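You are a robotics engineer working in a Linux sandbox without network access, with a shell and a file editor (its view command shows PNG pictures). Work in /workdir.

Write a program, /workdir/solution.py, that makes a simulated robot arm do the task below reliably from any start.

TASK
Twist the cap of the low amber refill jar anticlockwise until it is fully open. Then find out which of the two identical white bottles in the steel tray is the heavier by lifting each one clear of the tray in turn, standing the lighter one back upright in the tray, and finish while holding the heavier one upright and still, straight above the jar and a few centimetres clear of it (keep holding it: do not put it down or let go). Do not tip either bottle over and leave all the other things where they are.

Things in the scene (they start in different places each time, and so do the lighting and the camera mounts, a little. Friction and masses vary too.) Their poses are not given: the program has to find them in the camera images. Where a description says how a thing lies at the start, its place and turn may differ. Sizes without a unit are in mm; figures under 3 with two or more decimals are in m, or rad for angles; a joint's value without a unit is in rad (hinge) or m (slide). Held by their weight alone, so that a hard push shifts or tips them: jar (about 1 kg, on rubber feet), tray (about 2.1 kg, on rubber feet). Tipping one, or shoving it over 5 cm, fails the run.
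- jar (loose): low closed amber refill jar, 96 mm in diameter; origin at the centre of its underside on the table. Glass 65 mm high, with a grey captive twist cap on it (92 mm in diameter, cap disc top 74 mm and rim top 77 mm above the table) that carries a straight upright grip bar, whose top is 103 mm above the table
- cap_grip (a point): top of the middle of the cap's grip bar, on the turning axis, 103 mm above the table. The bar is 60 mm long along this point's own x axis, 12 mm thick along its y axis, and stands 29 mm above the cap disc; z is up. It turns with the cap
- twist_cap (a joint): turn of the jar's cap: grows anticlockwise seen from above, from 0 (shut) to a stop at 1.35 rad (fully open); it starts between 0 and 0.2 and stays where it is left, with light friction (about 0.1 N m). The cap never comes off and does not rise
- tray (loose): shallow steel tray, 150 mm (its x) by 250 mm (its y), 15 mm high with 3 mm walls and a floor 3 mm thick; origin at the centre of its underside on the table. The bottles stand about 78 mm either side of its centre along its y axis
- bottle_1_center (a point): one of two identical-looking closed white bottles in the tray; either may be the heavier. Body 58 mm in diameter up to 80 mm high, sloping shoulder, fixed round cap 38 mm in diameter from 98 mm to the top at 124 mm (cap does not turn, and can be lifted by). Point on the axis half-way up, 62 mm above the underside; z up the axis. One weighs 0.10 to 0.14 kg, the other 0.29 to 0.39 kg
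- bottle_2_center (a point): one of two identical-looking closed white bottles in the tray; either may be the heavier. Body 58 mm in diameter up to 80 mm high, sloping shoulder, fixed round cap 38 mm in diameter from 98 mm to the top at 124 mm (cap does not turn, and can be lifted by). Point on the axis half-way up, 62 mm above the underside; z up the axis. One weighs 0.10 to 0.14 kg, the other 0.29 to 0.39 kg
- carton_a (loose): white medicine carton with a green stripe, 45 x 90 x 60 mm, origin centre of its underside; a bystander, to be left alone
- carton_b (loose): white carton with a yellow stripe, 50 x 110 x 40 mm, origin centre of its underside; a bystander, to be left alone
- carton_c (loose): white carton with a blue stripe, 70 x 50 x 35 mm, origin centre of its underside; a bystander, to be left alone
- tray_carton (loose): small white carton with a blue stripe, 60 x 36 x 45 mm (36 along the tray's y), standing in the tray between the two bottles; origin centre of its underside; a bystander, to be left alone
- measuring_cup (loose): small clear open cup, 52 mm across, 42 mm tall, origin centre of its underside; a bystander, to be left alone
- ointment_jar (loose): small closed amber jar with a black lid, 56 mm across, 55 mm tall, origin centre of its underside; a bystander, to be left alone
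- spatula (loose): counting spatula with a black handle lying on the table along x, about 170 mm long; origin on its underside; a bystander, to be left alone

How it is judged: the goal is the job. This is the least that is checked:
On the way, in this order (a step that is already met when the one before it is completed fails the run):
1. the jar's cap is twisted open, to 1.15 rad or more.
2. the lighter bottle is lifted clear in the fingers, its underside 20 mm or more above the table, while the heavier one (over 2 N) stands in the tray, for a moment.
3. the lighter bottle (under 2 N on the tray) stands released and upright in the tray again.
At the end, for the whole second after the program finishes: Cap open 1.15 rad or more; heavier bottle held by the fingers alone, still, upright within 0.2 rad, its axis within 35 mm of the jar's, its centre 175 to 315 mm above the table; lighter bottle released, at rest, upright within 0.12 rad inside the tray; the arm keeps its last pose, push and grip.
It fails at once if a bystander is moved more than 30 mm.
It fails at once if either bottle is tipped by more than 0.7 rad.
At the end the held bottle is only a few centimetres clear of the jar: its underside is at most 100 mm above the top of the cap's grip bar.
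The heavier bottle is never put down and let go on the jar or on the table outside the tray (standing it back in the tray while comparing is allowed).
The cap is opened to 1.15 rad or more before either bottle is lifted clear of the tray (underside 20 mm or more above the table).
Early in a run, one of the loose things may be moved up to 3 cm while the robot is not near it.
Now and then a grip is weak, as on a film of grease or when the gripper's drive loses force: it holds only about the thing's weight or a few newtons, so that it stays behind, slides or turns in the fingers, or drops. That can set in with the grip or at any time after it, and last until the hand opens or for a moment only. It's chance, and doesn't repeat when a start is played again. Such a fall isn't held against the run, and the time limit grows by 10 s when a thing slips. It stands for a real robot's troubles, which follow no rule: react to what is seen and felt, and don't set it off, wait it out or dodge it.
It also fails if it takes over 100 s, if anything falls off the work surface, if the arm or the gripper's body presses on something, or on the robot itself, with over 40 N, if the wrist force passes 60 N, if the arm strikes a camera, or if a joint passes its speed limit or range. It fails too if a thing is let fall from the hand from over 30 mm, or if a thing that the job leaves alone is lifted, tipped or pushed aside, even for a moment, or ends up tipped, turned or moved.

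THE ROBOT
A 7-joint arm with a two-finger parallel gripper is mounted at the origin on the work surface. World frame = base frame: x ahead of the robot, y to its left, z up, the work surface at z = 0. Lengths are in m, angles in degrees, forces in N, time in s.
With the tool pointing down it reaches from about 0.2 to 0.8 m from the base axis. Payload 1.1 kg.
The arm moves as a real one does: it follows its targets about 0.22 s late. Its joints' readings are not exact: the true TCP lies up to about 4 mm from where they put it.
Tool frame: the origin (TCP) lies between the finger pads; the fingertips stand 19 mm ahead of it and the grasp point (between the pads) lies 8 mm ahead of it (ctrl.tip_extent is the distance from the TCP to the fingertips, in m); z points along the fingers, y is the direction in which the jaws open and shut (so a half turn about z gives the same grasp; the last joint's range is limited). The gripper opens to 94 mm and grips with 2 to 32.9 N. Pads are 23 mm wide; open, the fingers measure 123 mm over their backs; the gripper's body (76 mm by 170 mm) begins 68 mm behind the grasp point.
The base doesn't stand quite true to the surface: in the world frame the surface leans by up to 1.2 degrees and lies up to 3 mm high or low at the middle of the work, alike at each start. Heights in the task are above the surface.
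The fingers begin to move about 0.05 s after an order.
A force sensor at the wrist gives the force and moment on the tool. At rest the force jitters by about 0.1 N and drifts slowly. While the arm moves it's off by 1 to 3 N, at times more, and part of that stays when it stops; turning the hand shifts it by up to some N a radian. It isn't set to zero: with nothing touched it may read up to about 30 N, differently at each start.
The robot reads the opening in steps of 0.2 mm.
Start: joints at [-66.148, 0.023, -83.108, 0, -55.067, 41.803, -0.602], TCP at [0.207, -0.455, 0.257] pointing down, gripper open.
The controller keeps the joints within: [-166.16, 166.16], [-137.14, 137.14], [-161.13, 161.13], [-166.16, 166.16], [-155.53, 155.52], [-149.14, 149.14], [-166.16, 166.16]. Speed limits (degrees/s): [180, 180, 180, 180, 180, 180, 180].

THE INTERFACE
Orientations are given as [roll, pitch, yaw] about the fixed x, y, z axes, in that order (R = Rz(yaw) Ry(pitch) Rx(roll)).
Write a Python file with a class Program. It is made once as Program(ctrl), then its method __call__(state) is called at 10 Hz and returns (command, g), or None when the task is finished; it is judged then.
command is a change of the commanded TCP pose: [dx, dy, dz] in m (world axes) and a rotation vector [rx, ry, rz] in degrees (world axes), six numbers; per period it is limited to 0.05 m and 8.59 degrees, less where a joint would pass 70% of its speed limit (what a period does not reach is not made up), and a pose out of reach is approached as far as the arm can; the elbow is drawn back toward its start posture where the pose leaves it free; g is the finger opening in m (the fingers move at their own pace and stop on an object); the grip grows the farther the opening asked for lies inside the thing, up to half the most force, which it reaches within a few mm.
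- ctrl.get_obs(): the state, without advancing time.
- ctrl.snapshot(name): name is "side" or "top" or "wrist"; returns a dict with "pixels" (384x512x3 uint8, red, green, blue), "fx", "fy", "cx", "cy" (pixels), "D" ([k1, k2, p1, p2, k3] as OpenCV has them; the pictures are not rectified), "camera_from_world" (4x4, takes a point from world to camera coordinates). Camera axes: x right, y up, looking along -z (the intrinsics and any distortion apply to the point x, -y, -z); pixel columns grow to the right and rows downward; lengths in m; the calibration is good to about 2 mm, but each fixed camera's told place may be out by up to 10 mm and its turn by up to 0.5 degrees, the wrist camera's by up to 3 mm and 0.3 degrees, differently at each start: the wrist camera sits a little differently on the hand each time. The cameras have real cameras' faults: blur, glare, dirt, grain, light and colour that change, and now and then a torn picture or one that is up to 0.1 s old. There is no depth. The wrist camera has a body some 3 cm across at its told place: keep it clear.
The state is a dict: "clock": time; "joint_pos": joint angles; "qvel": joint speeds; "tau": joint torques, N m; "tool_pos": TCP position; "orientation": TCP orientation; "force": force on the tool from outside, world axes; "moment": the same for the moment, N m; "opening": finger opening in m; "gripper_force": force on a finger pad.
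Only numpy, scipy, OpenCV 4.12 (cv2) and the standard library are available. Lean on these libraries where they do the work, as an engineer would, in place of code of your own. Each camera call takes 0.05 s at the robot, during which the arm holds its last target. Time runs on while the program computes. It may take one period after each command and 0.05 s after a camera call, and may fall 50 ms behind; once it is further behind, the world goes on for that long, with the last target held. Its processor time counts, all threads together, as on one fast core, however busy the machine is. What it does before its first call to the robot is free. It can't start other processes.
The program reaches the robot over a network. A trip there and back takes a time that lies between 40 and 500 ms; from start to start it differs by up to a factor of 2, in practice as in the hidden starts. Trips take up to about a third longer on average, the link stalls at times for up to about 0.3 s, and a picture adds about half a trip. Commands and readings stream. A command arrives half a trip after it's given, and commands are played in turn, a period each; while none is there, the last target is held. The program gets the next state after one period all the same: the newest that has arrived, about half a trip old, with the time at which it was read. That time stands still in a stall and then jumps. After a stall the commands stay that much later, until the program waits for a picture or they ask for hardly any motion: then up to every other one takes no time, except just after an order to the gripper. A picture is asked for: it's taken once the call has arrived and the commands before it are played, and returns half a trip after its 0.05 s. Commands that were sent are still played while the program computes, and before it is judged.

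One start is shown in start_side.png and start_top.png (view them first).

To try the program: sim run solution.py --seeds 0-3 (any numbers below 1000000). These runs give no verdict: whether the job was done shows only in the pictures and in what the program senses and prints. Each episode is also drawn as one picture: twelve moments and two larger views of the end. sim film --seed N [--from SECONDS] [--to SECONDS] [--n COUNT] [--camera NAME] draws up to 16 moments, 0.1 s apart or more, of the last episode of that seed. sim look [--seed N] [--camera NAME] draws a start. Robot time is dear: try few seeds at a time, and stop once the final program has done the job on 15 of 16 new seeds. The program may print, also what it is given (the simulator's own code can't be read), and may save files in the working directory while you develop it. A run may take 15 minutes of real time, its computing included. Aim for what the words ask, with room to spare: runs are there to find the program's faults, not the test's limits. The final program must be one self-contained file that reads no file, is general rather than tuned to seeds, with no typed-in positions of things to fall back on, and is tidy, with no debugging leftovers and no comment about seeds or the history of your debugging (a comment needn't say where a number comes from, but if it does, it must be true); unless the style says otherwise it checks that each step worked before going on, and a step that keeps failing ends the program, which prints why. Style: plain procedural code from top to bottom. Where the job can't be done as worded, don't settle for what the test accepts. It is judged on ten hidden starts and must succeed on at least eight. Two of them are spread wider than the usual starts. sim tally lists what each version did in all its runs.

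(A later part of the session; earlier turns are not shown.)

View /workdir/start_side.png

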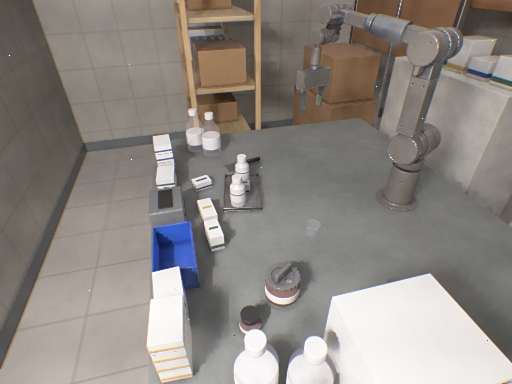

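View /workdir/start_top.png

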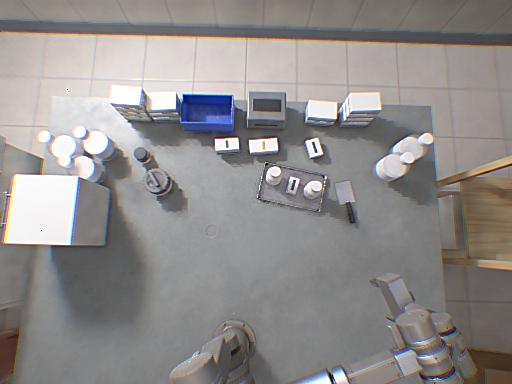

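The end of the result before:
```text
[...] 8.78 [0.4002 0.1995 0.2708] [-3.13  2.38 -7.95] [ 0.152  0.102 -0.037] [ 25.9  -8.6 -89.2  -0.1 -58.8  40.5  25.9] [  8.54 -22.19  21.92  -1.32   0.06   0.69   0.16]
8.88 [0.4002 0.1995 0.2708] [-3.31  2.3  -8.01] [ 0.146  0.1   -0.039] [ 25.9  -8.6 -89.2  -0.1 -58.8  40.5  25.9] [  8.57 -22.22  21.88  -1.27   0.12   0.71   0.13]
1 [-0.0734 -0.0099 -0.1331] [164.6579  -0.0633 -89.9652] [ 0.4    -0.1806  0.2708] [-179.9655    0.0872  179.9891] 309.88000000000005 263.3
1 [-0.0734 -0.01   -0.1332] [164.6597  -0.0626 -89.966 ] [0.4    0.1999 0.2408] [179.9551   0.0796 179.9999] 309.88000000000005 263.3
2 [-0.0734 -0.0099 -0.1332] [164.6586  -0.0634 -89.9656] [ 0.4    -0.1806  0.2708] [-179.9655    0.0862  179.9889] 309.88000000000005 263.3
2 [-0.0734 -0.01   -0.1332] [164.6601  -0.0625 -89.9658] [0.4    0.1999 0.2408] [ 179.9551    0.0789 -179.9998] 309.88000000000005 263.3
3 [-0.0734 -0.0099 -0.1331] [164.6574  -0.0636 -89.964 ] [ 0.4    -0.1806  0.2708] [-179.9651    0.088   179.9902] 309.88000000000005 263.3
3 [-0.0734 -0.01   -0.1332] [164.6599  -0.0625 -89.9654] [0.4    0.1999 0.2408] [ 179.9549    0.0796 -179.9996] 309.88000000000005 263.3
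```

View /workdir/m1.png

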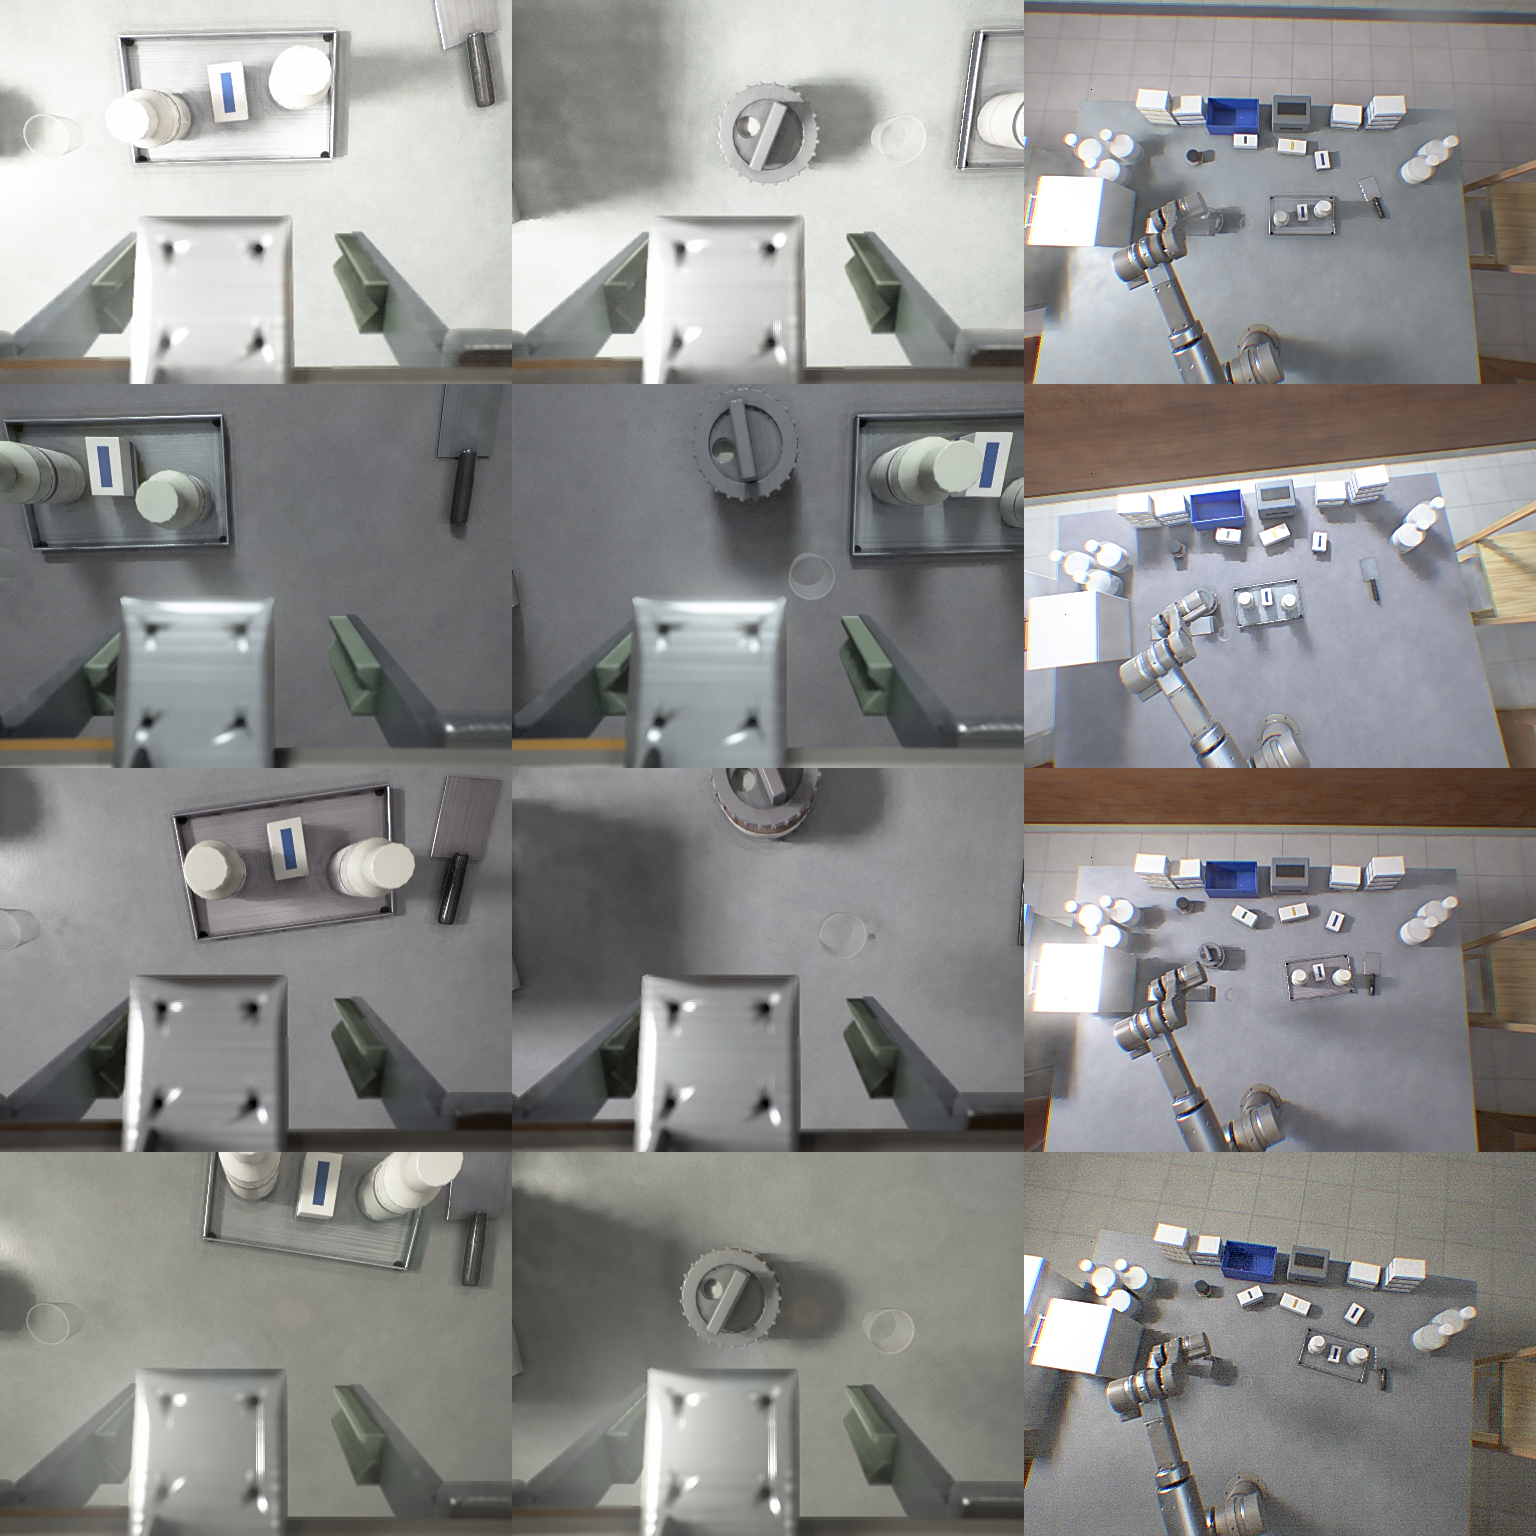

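```bash
cd /workdir; cat > lib.py <<'E'
import pickle,numpy as np,glob,cv2
from scipy.spatial.transform import Rotation as R
np.set_printoptions(precision=4,suppress=True,linewidth=200)
def project(d,P):
    P=np.asarray(P,float); T=d['camera_from_world']; q=P@T[:3,:3].T+T[:3,3]
    x=q[...,0]/-q[...,2]; y=q[...,1]/q[...,2]; k1,k2,p1,p2,k3=d['D']; r=x*x+y*y
    g=1+r*(k1+r*(k2+r*k3))
    return np.stack([d['fx']*(x*g+2*p1*x*y+p2*(r+2*x*x))+d['cx'],d['fy']*(y*g+p1*(r+2*y*y)+2*p2*x*y)+d['cy']],-1)
def rect(d,x0,x1,y0,y1,z,res):
    xs=np.arange(x1,x0,-res); ys=np.arange(y1,y0,-res)
    X,Y=np.meshgrid(xs,ys,indexing='ij')
    uv=project(d,np.stack([X,Y,np.full_like(X,z)],-1)).astype(np.float32)
    return cv2.remap(d['pixels'][...,::-1],uv,None,cv2.INTER_CUBIC)
E
python3 -c "
from lib import *
a=[];b=[]
for f in sorted(glob.glob('data/s_*.pkl')):
    log,pics=pickle.load(open(f,'rb'))
    a.append(np.hstack([rect(pics[i][1],0.25,0.85,-0.55,0.65,0.077,0.0015) for i in (0,1)]))
    b.append(np.vstack([cv2.resize(pics[3][1]['pixels'][0:220,150:350,::-1],None,fx=2.5,fy=2.5,interpolation=cv2.INTER_CUBIC),cv2.resize(pics[2][1]['pixels'][0:200,100:300,::-1],None,fx=2.5,fy=2.5,interpolation=cv2.INTER_CUBIC)]))
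cv2.imwrite('m1.png',np.vstack(a));cv2.imwrite('m2.png',np.hstack(b))
"
```

View /workdir/m1.png

View /workdir/m2.png

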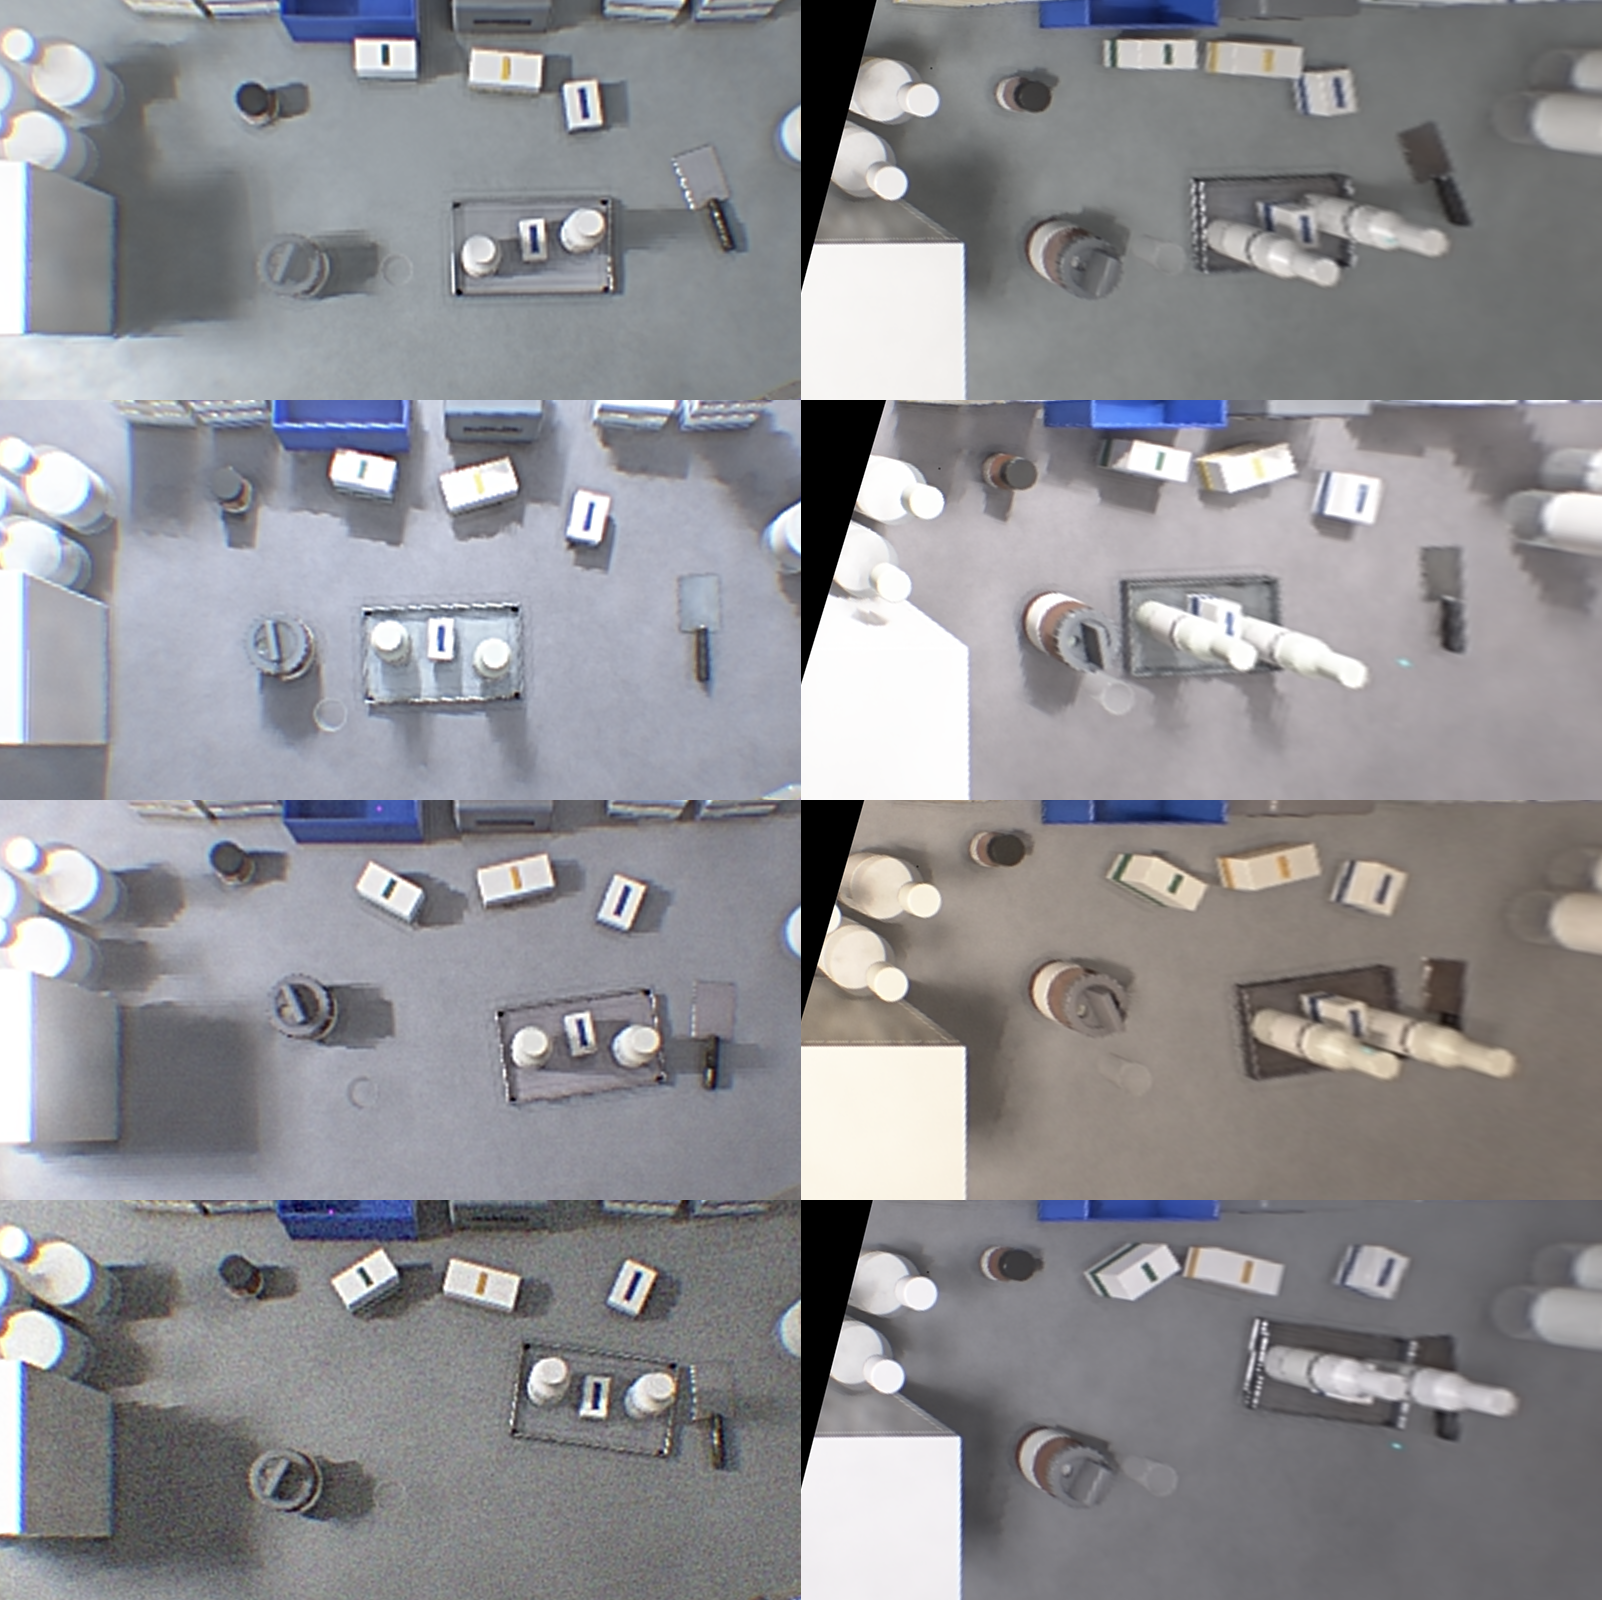

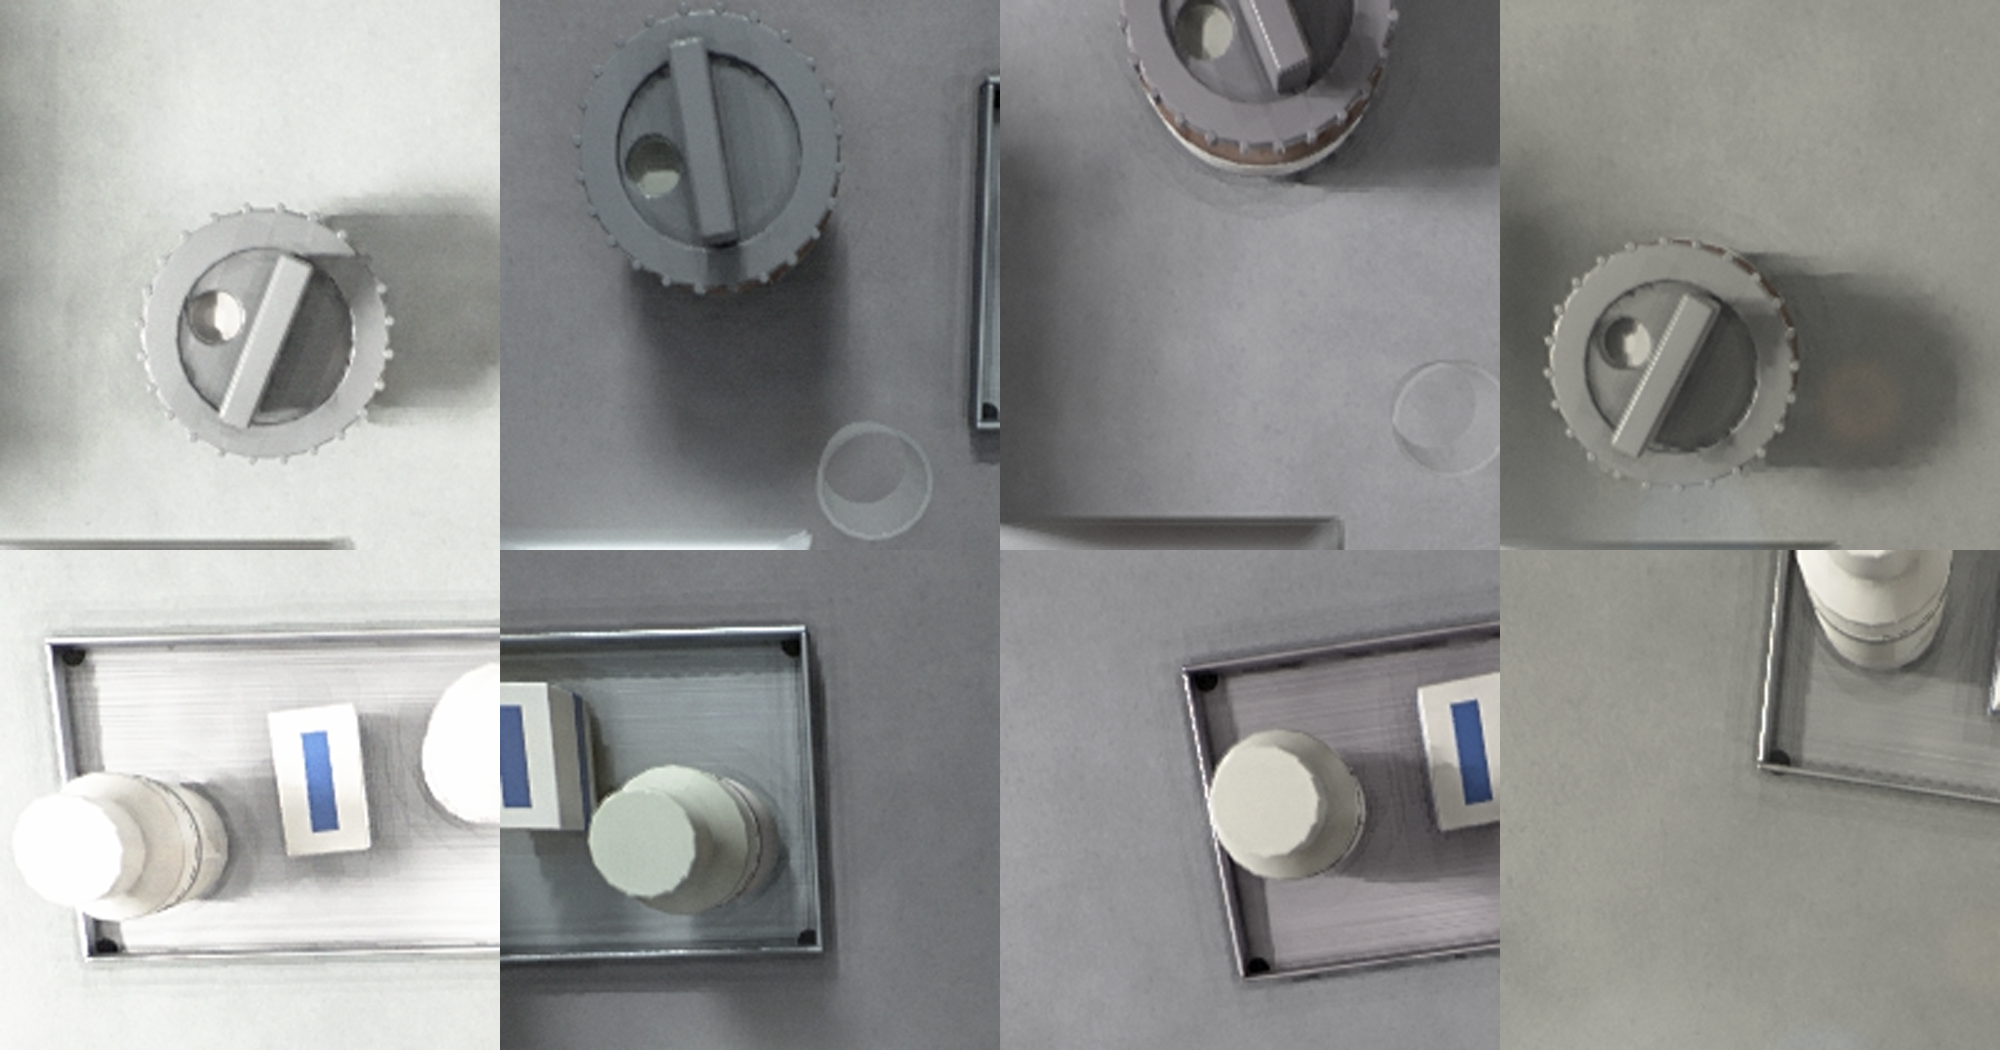

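```bash
cd /workdir; cat > probe2.py <<'E'
import pickle, time
class Program:
    def __init__(s, ctrl): s.c=ctrl
    def __call__(s, st):
        pics=[(n,s.c.snapshot(n),st) for n in ('top','side','top')]
        pickle.dump(([],pics),open('data/c_%d.pkl'%(time.time()*1e6),'wb'))
E
sim run probe2.py --seeds 4-19 | grep -v peaks | head -20; ls data | wc -l
```

```text
seed 4: ran (1.84 s)
seed 5: ran (1.93 s)
seed 6: ran (1.85 s)
seed 7: ran (1.95 s)
seed 8: ran (2.06 s)
seed 9: ran (1.82 s)
seed 10: ran (1.81 s)
seed 11: ran (1.77 s)
seed 12: ran (1.94 s)
seed 13: ran (1.86 s)
seed 14: ran (1.84 s)
seed 15: ran (1.95 s)
seed 16: ran (2.01 s)
seed 17: ran (1.92 s)
seed 18: ran (1.88 s)
seed 19: ran (1.87 s)
16 run
21
```

```bash
cd /workdir; cat > vis.py <<'E'
import numpy as np, cv2
from scipy import ndimage, optimize
def make_view(shot, blur=1.0):
    K=np.array([[shot['fx'],0,shot['cx']],[0,shot['fy'],shot['cy']],[0,0,1.]])
    rgb=cv2.undistort(shot['pixels'],K,np.asarray(shot['D'],float)).astype(np.float32)
    T=np.asarray(shot['camera_from_world'])
    grey=cv2.GaussianBlur(rgb.mean(2),(0,0),blur)
    gx=cv2.Sobel(grey,cv2.CV_32F,1,0,scale=1/8); gy=cv2.Sobel(grey,cv2.CV_32F,0,1,scale=1/8)
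    m=np.hypot(gx,gy)+1e-6
    w=m/(m+3*np.median(m)+1.0)/m**2
    return dict(rgb=rgb,grey=grey,edges=np.dstack([w*(gx*gx-gy*gy),w*2*gx*gy]).astype(np.float32),
       P=K@np.diag([1.,-1,-1])@T[:3],eye=np.linalg.inv(T)[:3,3])
def pixels(view,centres,points):
    P=view['P']
    a=(np.atleast_2d(centres)@P[:,:3].T+P[:,3]).astype(np.float32); b=(points@P[:,:3].T).astype(np.float32)
    d=a[:,2:]+b[:,2]
    return (a[:,:1]+b[:,0])/d,(a[:,1:2]+b[:,1])/d
def edge_score(view,centres,points,tangents):
    u,v=pixels(view,centres,points)
    t=(tangents@view['P'][:,:3].T).astype(np.float32)
    du=t[:,0]-u*t[:,2]; dv=t[:,1]-v*t[:,2]
    e=cv2.remap(view['edges'],u,v,cv2.INTER_LINEAR)
    return ((e[...,0]*(dv*dv-du*du)-e[...,1]*2*du*dv)/(du*du+dv*dv))
def circle(r,z,n):
    a=np.arange(n)*2*np.pi/n
    return np.c_[r*np.cos(a),r*np.sin(a),np.full(n,z)],np.c_[-np.sin(a),np.cos(a),np.zeros(n)]
def sample(view,img,centres,points):
    u,v=pixels(view,centres,points)
    return cv2.remap(img,u,v,cv2.INTER_LINEAR)
E
cat > t1.py <<'E'
from lib import *
from vis import *
import time
xs=np.arange(0.2,0.8,0.005); ys=np.arange(-0.55,0.5,0.005)
X,Y=np.meshgrid(xs,ys,indexing='ij'); C=np.c_[X.ravel(),Y.ravel(),0*X.ravel()]
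rows=[]
def show(m,s): return cv2.resize(np.clip(m[::-1,::-1]*s*255,0,255).astype(np.uint8),None,fx=1.5,fy=1.5)[...,None].repeat(3,2)
for f in sorted(glob.glob('data/[sc]_*.pkl'))[:20]:
    log,pics=pickle.load(open(f,'rb'))
    t=time.process_time()
    top=make_view(pics[0][1],0.8); side=make_view(pics[1][1],0.8)
    sc=lambda v,r,z,n:edge_score(v,C,*circle(r,z,n)).mean(1).reshape(X.shape)
    j=(sc(top,.046,.077,40)+sc(top,.032,.077,32))/2
    js=(sc(side,.046,.077,40)+sc(side,.032,.077,32))/2
    b=(sc(top,.029,.083,32)+sc(top,.019,.127,24))/2
    rgb=side['rgb']; amber=((rgb[...,0]-rgb[...,1])/(rgb.sum(2)+30)).astype(np.float32); amber-=np.median(amber)
    pts,_=circle(.048,.055,24); pts=pts[pts[:,:2]@[0.45,0.9]>0.01]
    am=np.clip(sample(side,amber,C,pts),0,0.06).mean(1).reshape(X.shape)
    print(time.process_time()-t)
    im=rect(pics[0][1],0.2,0.8,-0.55,0.5,0.077,0.005/1.5)
    r=[show(j,2.5),show(js,2.5),show(am,16),show(b,2)]
    rows.append(np.hstack([cv2.resize(im,r[0].shape[1::-1])]+r))
cv2.imwrite('m1.png',np.vstack(rows[:10]));cv2.imwrite('m2.png',np.vstack(rows[10:]))
E
python3 t1.py | tail -2
```

View /workdir/m1.png

View /workdir/m2.png

```text
0.2476874139999996
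0.2611843039999995
```

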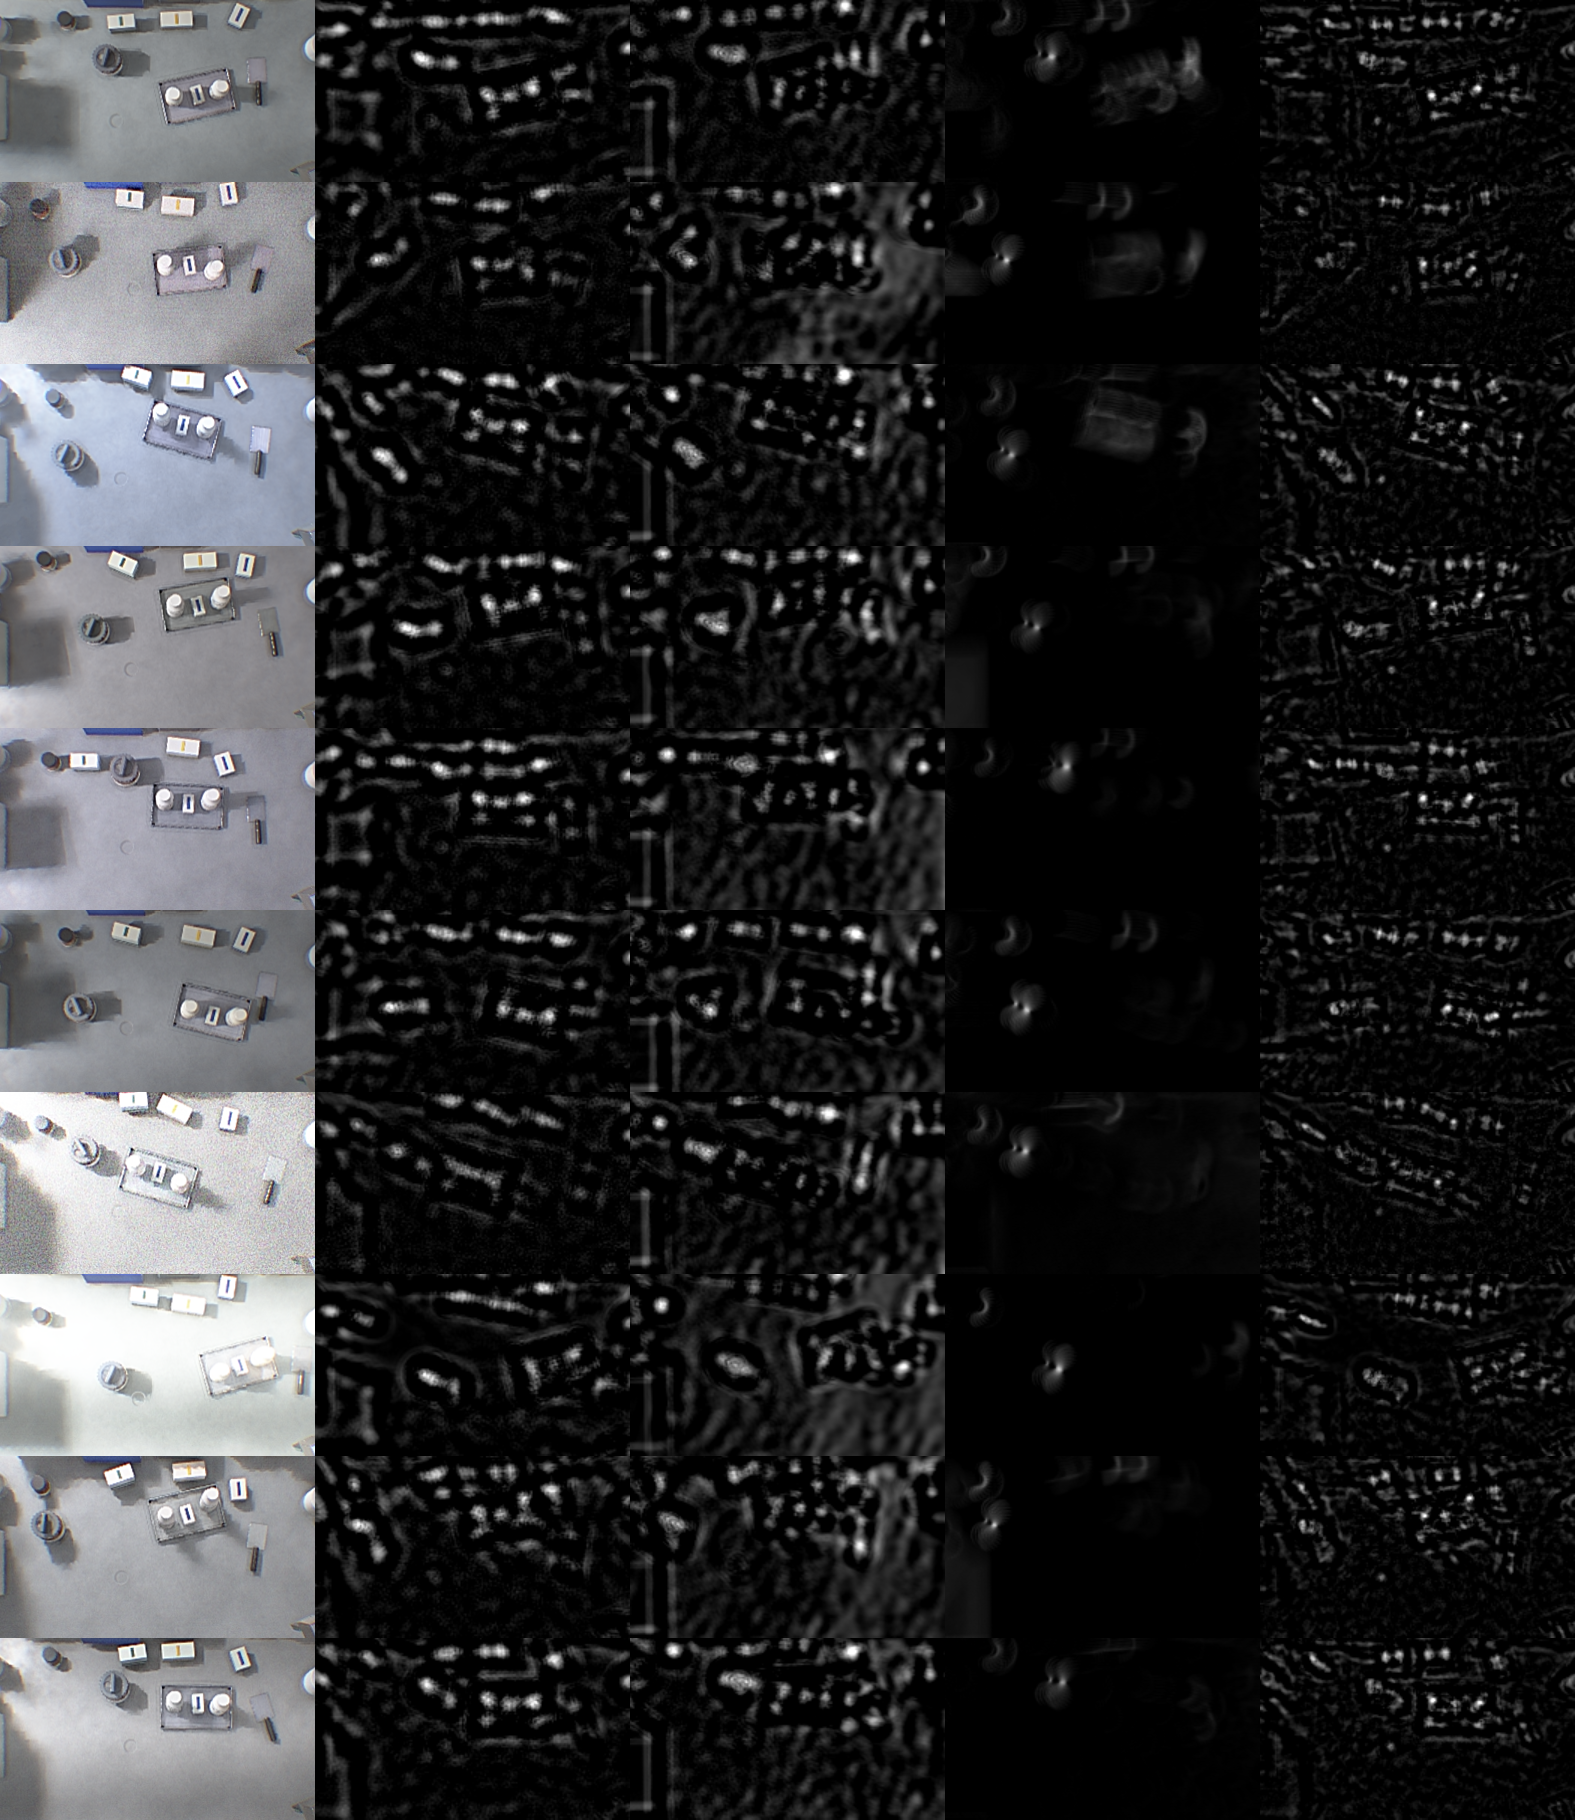

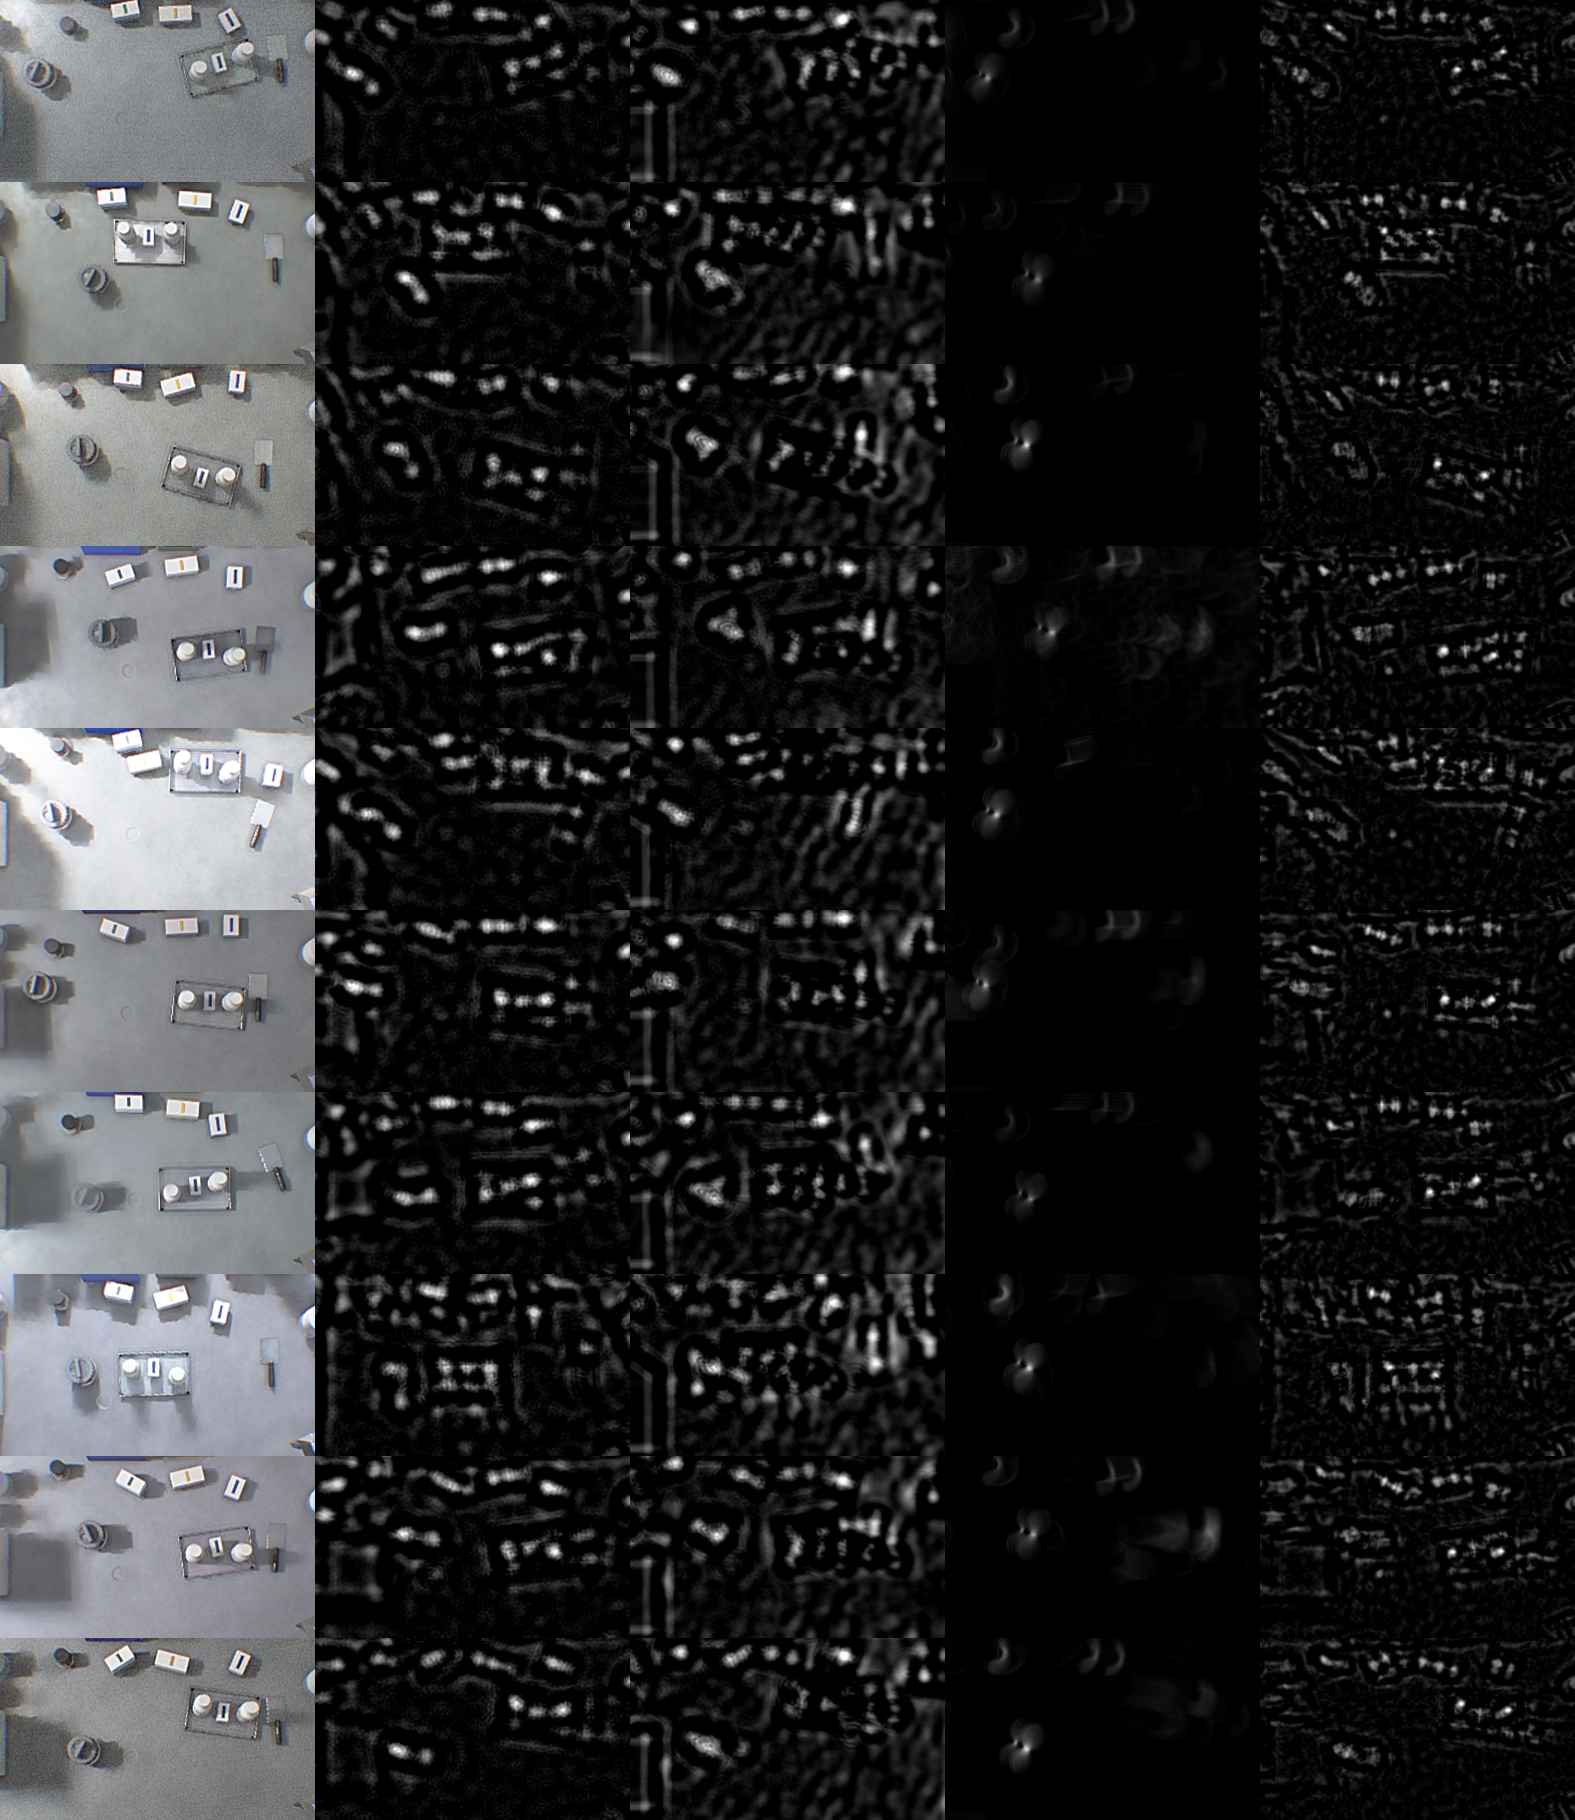

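```bash
cd /workdir; cat >> vis.py <<'E'
def rectangle(lx,ly,z,yaw,step):
    a=np.arange(-lx/2+step/2,lx/2,step); b=np.arange(-ly/2+step/2,ly/2,step)
    pts=[(x,s*ly/2,z) for s in(-1,1) for x in a]+[(s*lx/2,y,z) for s in(-1,1) for y in b]
    tan=[(1,0,0)]*(2*len(a))+[(0,1,0)]*(2*len(b))
    c,s=np.cos(yaw),np.sin(yaw); M=np.array([[c,-s,0],[s,c,0],[0,0,1]])
    return np.array(pts)@M.T,np.array(tan)@M.T
def grid(c,half,step):
    a=np.arange(-half,half+step/2,step); X,Y=np.meshgrid(a,a,indexing='ij')
    return np.asarray(c)+np.c_[X.ravel(),Y.ravel(),0*X.ravel()]
def peaks(m,C,n,size):
    ok=np.flatnonzero((m==ndimage.maximum_filter(m,size)).ravel())
    ok=ok[np.argsort(-m.ravel()[ok])][:n]
    return C[ok],m.ravel()[ok]
xs=np.arange(0.25,0.78,0.005); ys=np.arange(-0.52,0.48,0.005)
X,Y=np.meshgrid(xs,ys,indexing='ij'); C=np.c_[X.ravel(),Y.ravel(),0*X.ravel()]
def jar_cands(top,side,wa=1):
    sc=lambda v,r,z,n:edge_score(v,C,*circle(r,z,n)).mean(1).reshape(X.shape)
    j=(sc(top,.046,.077,40)+sc(top,.032,.077,32))/2
    js=(sc(side,.046,.077,40)+sc(side,.032,.077,32))/2
    rgb=side['rgb']; amber=((rgb[...,0]-rgb[...,1])/(rgb.sum(2)+30)).astype(np.float32); amber-=np.median(amber)
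    pts,_=circle(.048,.055,24); pts=pts[pts[:,:2]@[0.45,0.9]>0.01]
    am=np.clip(sample(side,amber,C,pts)/0.06,0,1).mean(1).reshape(X.shape)
    g=top['grey']
    white=np.clip(sample(top,g,C,circle(.02,.077,12)[0]).mean(1)/np.median(sample(top,g,C,circle(.075,.0,16)[0]),axis=1)-1,0,1).reshape(X.shape)
    m=j-white+ndimage.maximum_filter(js+wa*am,7)
    return peaks(m,C,4,17)
def tray_cands(top):
    rgb=top['rgb']; blue=cv2.GaussianBlur((rgb[...,2]-rgb[...,0])/(rgb.sum(2)+30),(0,0),1.0)
    m=(sample(top,blue,C,circle(.003,.048,4)[0]).mean(1)-np.quantile(sample(top,blue,C,circle(.03,.048,12)[0]),0.75,axis=1)).reshape(X.shape)
    out=[]
    for c,s in zip(*peaks(m,C,5,13)):
        G=grid(c,0.036,0.004); best=[]
        for yaw in np.radians(np.arange(-90,90,4)):
            e=edge_score(top,G,*rectangle(.148,.248,.012,yaw,.012)).mean(1); best.append((e.max(),yaw,G[e.argmax()]))
        e,yaw,p=max(best,key=lambda b:b[0]); out.append((e,s,yaw,p))
    return sorted(out,key=lambda b:-b[0])
E
cat > t2.py <<'E'
from lib import *
from vis import *
import time
for f in sorted(glob.glob('data/[sc]_*.pkl'))[:20]:
    log,pics=pickle.load(open(f,'rb'))
    top=make_view(pics[0][1],0.8); side=make_view(pics[1][1],0.8)
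    t=time.process_time()
    p,s=jar_cands(top,side); p0,s0=jar_cands(top,side,0); t1=time.process_time()
    o=tray_cands(top)
    print(p[0,:2],s.round(2),'| rank w/o amber',np.linalg.norm(p0-p[0],axis=1).argmin(),s0.round(2),'| tray',o[0][3][:2],round(np.degrees(o[0][2])),[(round(float(a[0]),2),round(float(a[1]),2)) for a in o[:3]],round(time.process_time()-t1,2))
E
python3 t2.py
```

```text
[0.61 0.15] [1.6  0.77 0.76 0.62] | rank w/o amber 0 [0.87 0.55 0.49 0.49] | tray [ 0.494 -0.16 ] 14 [(0.63, 0.12), (0.31, 0.09), (0.3, 0.08)] 0.15
[0.545 0.295] [1.67 0.65 0.64 0.46] | rank w/o amber 0 [0.83 0.47 0.46 0.42] | tray [ 0.511 -0.134] 6 [(0.44, 0.16), (0.16, 0.11), (0.16, 0.12)] 0.2
[0.505 0.285] [1.44 0.62 0.59 0.56] | rank w/o amber 0 [0.8  0.61 0.52 0.48] | tray [ 0.601 -0.11 ] -14 [(0.62, 0.16), (0.25, 0.12), (0.23, 0.06)] 0.17
[0.53  0.195] [1.52 0.67 0.63 0.49] | rank w/o amber 0 [0.94 0.67 0.47 0.45] | tray [ 0.621 -0.177] 10 [(0.63, 0.17), (0.27, 0.15), (0.27, 0.14)] 0.18
[0.67 0.09] [1.54 0.64 0.63 0.45] | rank w/o amber 0 [0.82 0.63 0.58 0.45] | tray [ 0.559 -0.146] -2 [(0.57, 0.16), (0.25, 0.09), (0.24, 0.15)] 0.16
[0.48 0.24] [1.76 0.66 0.65 0.59] | rank w/o amber 0 [0.94 0.65 0.61 0.56] | tray [ 0.46  -0.211] -14 [(0.57, 0.15), (0.26, 0.12), (0.22, 0.15)] 0.17
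[0.6   0.225] [1.42 0.65 0.61 0.58] | rank w/o amber 0 [0.65 0.64 0.47 0.45] | tray [ 0.531 -0.025] -14 [(0.47, 0.16), (0.18, 0.09), (0.16, 0.09)] 0.17
[0.47 0.13] [1.6  0.58 0.51 0.49] | rank w/o amber 0 [0.76 0.58 0.51 0.46] | tray [ 0.511 -0.306] 18 [(0.47, 0.05), (0.22, 0.04), (0.18, 0.08)] 0.13
[0.575 0.35 ] [1.6  0.74 0.47 0.44] | rank w/o amber 0 [0.8  0.46 0.43 0.43] | tray [ 0.632 -0.133] 14 [(0.51, 0.15), (0.24, 0.13), (0.23, 0.12)] 0.19
[0.645 0.125] [1.43 0.7  0.59 0.48] | rank w/o amber 0 [0.85 0.69 0.59 0.48] | tray [ 0.585 -0.172] -2 [(0.55, 0.12), (0.24, 0.13), (0.15, 0.07)] 0.17
[0.55 0.37] [1.38 0.68 0.58 0.48] | rank w/o amber 0 [0.8  0.68 0.58 0.46] | tray [ 0.583 -0.252] 14 [(0.35, 0.15), (0.23, 0.09), (0.22, 0.14)] 0.13
[0.485 0.2  ] [1.32 0.59 0.55 0.54] | rank w/o amber 0 [0.86 0.59 0.55 0.54] | tray [0.604 0.006] -2 [(0.65, 0.13), (0.27, 0.15), (0.26, 0.1)] 0.12
[0.52 0.22] [1.6  0.62 0.59 0.52] | rank w/o amber 0 [0.78 0.62 0.52 0.5 ] | tray [ 0.426 -0.183] -14 [(0.48, 0.16), (0.22, 0.07), (0.19, 0.14)] 0.12
[0.51 0.16] [1.48 0.64 0.6  0.59] | rank w/o amber 0 [0.81 0.54 0.54 0.49] | tray [ 0.448 -0.204] 10 [(0.53, 0.17), (0.3, 0.07), (0.26, 0.12)] 0.11
[0.52 0.33] [1.57 0.59 0.57 0.55] | rank w/o amber 0 [0.84 0.55 0.54 0.5 ] | tray [ 0.68  -0.207] -2 [(0.6, 0.07), (0.32, 0.13), (0.31, 0.08)] 0.17
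[0.55 0.38] [1.64 0.68 0.68 0.61] | rank w/o amber 0 [0.94 0.68 0.65 0.58] | tray [ 0.498 -0.205] -6 [(0.59, 0.13), (0.24, 0.14), (0.23, 0.18)] 0.15
[0.455 0.22 ] [1.21 0.58 0.55 0.53] | rank w/o amber 0 [0.72 0.58 0.55 0.53] | tray [ 0.493 -0.154] 2 [(0.62, 0.14), (0.26, 0.12), (0.21, 0.15)] 0.16
[0.485 0.225] [1.53 0.64 0.51 0.48] | rank w/o amber 0 [0.68 0.51 0.48 0.46] | tray [ 0.476 -0.018] 2 [(0.63, 0.13), (0.24, 0.07), (0.2, 0.12)] 0.11
[0.545 0.205] [1.59 0.78 0.6  0.58] | rank w/o amber 0 [0.92 0.6  0.55 0.48] | tray [ 0.494 -0.229] 10 [(0.54, 0.14), (0.47, 0.07), (0.29, 0.1)] 0.16
[0.435 0.23 ] [1.68 0.62 0.61 0.45] | rank w/o amber 0 [0.82 0.61 0.46 0.41] | tray [ 0.569 -0.254] -6 [(0.44, 0.16), (0.26, 0.09), (0.23, 0.16)] 0.13
```

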